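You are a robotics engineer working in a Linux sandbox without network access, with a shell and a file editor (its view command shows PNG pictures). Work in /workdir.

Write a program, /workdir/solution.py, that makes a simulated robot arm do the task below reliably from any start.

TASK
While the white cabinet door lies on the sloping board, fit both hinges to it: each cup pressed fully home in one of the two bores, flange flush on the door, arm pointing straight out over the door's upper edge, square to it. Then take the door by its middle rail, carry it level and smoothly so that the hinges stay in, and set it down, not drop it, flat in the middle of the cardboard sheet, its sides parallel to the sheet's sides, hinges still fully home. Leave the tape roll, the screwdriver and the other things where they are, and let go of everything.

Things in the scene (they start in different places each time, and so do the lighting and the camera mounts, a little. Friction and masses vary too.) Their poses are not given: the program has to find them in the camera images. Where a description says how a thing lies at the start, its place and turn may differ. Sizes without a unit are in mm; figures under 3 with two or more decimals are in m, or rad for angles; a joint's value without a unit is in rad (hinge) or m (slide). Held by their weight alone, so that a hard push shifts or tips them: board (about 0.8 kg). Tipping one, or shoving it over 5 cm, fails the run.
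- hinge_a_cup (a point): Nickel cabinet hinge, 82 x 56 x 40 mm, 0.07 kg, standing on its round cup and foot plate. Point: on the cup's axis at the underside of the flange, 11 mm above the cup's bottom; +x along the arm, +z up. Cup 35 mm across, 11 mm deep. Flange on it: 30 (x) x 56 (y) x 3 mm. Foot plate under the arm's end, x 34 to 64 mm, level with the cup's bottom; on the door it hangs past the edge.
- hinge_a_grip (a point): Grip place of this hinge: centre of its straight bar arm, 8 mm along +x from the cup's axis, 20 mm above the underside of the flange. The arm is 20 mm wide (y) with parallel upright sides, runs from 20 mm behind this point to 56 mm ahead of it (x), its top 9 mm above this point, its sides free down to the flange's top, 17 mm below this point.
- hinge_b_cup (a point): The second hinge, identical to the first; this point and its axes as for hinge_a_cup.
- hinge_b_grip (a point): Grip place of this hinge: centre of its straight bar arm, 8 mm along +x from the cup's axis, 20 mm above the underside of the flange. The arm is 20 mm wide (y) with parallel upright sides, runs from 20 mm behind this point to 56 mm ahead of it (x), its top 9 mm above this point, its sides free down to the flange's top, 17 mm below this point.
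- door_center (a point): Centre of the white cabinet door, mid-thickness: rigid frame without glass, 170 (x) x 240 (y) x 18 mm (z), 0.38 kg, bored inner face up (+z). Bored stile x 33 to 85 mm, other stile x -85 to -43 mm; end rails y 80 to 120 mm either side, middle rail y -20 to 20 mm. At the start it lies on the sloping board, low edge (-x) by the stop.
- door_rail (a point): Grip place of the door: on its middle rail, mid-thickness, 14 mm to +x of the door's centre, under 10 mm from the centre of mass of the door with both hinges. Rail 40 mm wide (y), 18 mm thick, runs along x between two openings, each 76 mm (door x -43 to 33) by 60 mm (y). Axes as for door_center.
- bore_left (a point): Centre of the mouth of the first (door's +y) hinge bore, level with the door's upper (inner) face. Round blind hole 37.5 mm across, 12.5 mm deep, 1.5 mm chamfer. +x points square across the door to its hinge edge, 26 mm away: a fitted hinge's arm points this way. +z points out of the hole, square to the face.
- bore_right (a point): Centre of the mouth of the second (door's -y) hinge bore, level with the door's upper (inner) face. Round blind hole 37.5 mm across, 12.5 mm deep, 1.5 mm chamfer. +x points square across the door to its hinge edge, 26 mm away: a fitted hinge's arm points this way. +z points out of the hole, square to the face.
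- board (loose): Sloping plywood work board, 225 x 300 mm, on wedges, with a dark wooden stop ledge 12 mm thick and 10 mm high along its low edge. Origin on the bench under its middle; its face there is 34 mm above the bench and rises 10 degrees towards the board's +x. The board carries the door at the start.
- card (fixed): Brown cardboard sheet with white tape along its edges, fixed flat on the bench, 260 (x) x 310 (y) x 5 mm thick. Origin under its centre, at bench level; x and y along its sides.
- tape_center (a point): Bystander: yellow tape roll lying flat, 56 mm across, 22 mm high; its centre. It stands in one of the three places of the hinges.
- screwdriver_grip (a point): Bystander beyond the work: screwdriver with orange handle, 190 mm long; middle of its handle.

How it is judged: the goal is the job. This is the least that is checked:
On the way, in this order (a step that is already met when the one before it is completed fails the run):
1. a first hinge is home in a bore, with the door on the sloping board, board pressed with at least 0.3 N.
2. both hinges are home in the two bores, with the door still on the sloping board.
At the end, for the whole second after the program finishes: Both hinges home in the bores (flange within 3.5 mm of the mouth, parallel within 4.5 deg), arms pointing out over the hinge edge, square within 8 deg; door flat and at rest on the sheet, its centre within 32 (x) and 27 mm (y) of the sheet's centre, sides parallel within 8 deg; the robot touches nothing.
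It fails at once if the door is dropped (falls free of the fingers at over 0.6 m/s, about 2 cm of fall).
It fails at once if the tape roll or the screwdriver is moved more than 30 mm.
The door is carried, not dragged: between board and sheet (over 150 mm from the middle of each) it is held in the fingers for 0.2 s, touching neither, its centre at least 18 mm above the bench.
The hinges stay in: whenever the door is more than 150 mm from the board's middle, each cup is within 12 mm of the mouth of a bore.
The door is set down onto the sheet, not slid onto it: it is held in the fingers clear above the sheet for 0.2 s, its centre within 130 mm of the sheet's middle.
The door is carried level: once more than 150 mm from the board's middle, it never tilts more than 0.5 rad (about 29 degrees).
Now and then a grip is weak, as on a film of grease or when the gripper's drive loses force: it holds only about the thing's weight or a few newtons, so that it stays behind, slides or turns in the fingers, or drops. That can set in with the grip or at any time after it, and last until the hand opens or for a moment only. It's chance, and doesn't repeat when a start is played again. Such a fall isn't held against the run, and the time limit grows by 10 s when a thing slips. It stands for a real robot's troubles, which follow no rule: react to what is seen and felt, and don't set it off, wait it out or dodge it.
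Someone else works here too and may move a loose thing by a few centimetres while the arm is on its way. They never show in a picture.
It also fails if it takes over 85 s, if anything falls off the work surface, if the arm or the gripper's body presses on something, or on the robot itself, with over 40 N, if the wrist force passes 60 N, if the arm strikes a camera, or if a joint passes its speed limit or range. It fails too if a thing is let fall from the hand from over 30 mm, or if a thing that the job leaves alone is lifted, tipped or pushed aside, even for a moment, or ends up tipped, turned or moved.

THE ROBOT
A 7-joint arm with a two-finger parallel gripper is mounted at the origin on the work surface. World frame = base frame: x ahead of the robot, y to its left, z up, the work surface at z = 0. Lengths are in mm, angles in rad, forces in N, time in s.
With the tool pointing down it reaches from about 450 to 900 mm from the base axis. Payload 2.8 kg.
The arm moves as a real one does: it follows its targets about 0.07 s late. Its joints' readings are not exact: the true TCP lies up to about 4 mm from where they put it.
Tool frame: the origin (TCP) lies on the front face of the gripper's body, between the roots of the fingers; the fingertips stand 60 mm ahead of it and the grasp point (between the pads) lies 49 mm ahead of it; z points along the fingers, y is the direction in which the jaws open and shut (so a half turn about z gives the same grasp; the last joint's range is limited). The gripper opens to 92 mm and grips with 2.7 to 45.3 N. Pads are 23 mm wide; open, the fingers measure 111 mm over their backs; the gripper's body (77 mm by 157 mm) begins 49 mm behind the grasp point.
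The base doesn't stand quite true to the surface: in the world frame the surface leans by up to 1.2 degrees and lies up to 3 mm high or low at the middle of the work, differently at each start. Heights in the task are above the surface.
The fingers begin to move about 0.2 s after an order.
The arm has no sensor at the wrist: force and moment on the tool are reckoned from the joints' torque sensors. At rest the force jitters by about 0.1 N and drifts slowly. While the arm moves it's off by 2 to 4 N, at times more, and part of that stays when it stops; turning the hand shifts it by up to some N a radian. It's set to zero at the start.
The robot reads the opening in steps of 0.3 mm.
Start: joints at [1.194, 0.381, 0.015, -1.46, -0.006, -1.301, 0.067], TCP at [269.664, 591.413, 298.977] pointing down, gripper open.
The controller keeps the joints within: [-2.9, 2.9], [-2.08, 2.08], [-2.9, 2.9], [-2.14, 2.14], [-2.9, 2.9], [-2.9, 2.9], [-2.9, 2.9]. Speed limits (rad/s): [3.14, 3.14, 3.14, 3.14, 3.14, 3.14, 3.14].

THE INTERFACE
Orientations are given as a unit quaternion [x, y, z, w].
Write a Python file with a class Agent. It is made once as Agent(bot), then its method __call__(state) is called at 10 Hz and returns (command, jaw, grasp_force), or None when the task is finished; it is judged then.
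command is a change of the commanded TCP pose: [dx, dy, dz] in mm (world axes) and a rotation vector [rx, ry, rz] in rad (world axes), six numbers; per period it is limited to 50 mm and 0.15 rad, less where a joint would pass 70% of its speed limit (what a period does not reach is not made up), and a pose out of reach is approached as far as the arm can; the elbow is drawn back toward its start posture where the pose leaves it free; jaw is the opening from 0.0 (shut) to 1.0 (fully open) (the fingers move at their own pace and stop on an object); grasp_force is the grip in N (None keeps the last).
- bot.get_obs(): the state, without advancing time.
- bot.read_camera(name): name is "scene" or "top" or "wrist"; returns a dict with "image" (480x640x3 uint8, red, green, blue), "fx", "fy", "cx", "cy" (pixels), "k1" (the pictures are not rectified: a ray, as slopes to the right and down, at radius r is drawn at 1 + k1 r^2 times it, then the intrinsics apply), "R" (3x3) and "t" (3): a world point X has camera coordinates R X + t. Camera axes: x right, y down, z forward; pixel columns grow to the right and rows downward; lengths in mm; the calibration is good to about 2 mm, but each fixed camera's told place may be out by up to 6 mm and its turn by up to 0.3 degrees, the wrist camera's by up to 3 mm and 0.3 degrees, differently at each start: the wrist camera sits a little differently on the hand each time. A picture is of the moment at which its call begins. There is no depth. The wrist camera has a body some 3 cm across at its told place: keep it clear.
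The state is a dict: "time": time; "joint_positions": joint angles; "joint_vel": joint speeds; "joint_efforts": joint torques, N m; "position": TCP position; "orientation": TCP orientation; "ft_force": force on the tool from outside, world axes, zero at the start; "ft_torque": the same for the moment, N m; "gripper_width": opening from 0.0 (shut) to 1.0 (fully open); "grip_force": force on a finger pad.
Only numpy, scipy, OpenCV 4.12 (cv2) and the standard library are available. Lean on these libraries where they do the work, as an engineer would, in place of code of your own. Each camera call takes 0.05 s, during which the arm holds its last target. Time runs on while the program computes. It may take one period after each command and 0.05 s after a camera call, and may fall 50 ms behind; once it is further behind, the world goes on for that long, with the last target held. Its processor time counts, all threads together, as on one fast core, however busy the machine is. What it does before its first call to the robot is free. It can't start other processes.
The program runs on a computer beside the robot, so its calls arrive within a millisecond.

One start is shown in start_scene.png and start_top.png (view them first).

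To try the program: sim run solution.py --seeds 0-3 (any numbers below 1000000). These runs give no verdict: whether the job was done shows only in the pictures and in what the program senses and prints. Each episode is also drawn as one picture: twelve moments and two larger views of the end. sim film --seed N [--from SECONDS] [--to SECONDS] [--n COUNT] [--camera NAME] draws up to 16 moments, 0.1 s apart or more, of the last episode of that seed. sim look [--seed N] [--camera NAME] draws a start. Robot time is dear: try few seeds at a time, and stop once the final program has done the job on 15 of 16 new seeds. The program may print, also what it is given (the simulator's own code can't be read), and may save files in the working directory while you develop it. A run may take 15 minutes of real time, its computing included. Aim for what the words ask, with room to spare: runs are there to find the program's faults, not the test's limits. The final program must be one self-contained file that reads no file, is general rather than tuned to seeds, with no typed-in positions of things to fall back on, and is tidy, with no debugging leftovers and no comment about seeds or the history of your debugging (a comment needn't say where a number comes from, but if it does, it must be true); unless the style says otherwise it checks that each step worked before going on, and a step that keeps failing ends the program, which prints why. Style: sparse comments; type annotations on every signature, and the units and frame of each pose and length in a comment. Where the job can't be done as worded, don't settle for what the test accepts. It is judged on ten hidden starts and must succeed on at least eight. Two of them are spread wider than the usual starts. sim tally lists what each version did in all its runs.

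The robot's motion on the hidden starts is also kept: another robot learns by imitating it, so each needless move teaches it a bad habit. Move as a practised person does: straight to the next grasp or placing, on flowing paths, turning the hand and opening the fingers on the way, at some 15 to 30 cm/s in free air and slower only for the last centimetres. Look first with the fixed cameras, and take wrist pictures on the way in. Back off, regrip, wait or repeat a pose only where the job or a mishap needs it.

View /workdir/start_scene.png

View /workdir/start_top.png

```bash
cd /workdir; ls -la; sim --help; sim run --help; sim look --help; sim film --help; nproc; python3 -V
```

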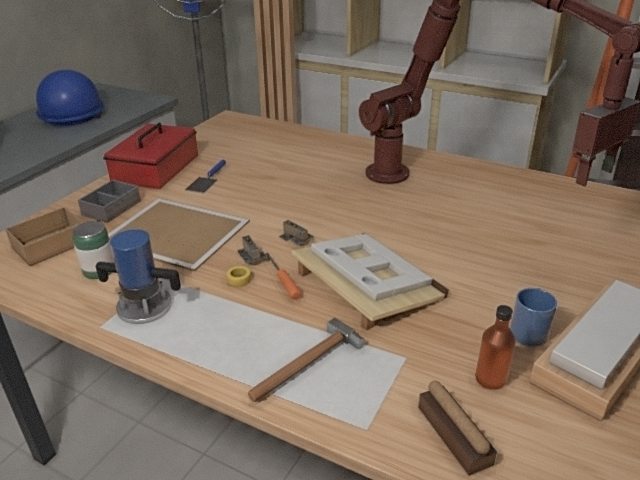

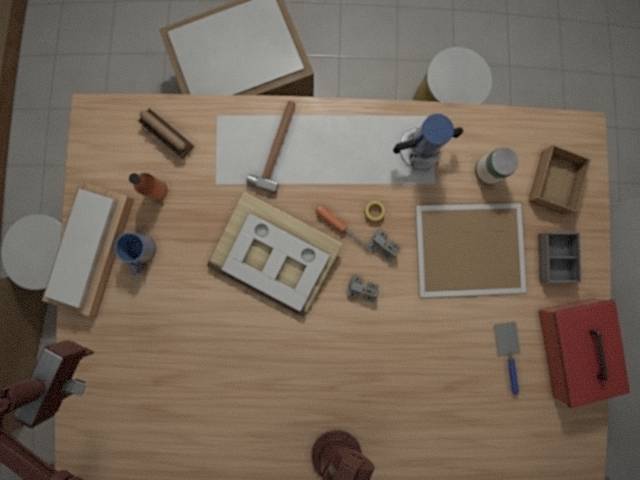

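```text
total 868
drwxr-xr-x  3 agent agent   4096 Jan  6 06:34 .
drwxr-xr-x 23 root  root    4096 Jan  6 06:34 ..
drwxr-xr-x  2 agent agent   4096 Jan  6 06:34 pics
-rw-r--r--  1 agent agent 447386 Jan  1  1970 start_scene.png
-rw-r--r--  1 agent agent 424159 Jan  1  1970 start_top.png
usage: sim [-h] {run,look,film,tally} ...

positional arguments:
  {run,look,film,tally}

options:
  -h, --help            show this help message and exit
usage: sim run [-h] [--seeds SEEDS] [--film] program

positional arguments:
  program

options:
  -h, --help     show this help message and exit
  --seeds SEEDS
  --film
usage: sim look [-h] [--seed SEED] [--camera CAMERA]

options:
  -h, --help       show this help message and exit
  --seed SEED
  --camera CAMERA
usage: sim film [-h] [--seed SEED] [--from START] [--to STOP] [--n N]
                [--camera CAMERA]

options:
  -h, --help       show this help message and exit
  --seed SEED
  --from START
  --to STOP
  --n N
  --camera CAMERA
4
Python 3.13.15
```

```bash
cd /workdir; mkdir -p d; cat > probe.py <<'E'
import numpy as np, pickle, time, os
class Agent:
    def __init__(s,bot): s.bot=bot
    def __call__(s,st):
        d={n:s.bot.read_camera(n) for n in('scene','top','wrist')}
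        d['st']=st
        k=len([f for f in os.listdir('d') if f.startswith('s')])
        pickle.dump(d,open(f'd/s{k}.pkl','wb'))
        if k==0:
            print(st)
            for n in('scene','top','wrist'):
                c=d[n]; print(n,{a:b for a,b in c.items() if a!='image'}, -np.array(c['R']).T@c['t'])
        return None
E
time sim run probe.py --seeds 0-0; ls d pics; python3 -c "import cv2,scipy,numpy;print(cv2.__version__,scipy.__version__)"; pip list 2>/dev/null
```

```text
seed 0: ran (1.45 s)
  peaks (forces smoothed over 0.04 s; joint_speed as a share of its limit): {'wrist_N': 0.03, 'joint_speed': 0.0}
  printed:
    {'time': 0.0, 'joint_positions': array([ 1.19620977,  0.3808932 ,  0.01775951, -1.4599761 , -0.00588205,
           -1.30089681,  0.0685237 ]), 'joint_vel': array([-0.00293511, -0.00135132, -0.00223316,  0.00042341,  0.00071654,
            0.00316606,  0.00049683]), 'joint_efforts': array([ -0.17778775, -25.29290118,  -1.15449173,  12.00468109,
            -0.84225458,  -0.27640788,   0.03327358]), 'position': array([267.35893948, 592.60088084, 298.85363758]), 'orientation': array([ 8.40348099e-01,  5.42046908e-01, -3.24398982e-04, -3.39894219e-04]), 'ft_force': array([0., 0., 0.]), 'ft_torque': array([-0.00147392, -0.00095338, -0.002217  ]), 'grip_force': 0.0, 'gripper_width': 1.0000109194147193}
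    scene {'fx': 599.7381789057264, 'fy': 599.7381789057264, 'cx': 317.24657029731475, 'cy': 246.92490391873537, 'k1': -0.04253769637621098, 'R': array([[-0.48408414,  0.87483255,  0.0181813 ],
           [ 0.49517045,  0.29101284, -0.8186072 ],
           [-0.72143521, -0.38727192, -0.57406593]]), 't': array([ 212.22583415, -249.94607615, 1868.03246194])} [1574.16546803  610.5119716   863.90759709]
    top {'fx': 434.9249870316657, 'fy': 434.9249870316657, 'cx': 321.59445554145594, 'cy': 244.9467834312701, 'k1': -0.09140251994293978, 'R': array([[-0.00735789, -0.99993315, -0.00891914],
           [-0.99789536,  0.00791696, -0.06435971],
           [ 0.06442602,  0.00842682, -0.99788691]]), 't': array([  56.9636003 ,  583.8913797 , 1170.52459389])} [ 507.66939481   42.47334757 1206.13830892]
    wrist {'fx': 390.4212785424009, 'fy': 390.4212785424009, 'cx': 316.3810461400784, 'cy': 237.3435770377883, 'k1': -0.031090441098759587, 'R': array([[ 0.91154663, -0.41119491, -0.00122431],
           [-0.39736191, -0.88163934,  0.25458904],
           [-0.10576512, -0.23158329, -0.96704856]]), 't': array([-11.60070035, 594.97360409, 552.32985611])} [305.41166044 647.69235169 382.64183122]
1 run
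d:
s0.pkl

pics:
4.12.0 1.16.1

real	0m3.437s
user	0m0.026s
sys	0m0.000s
```

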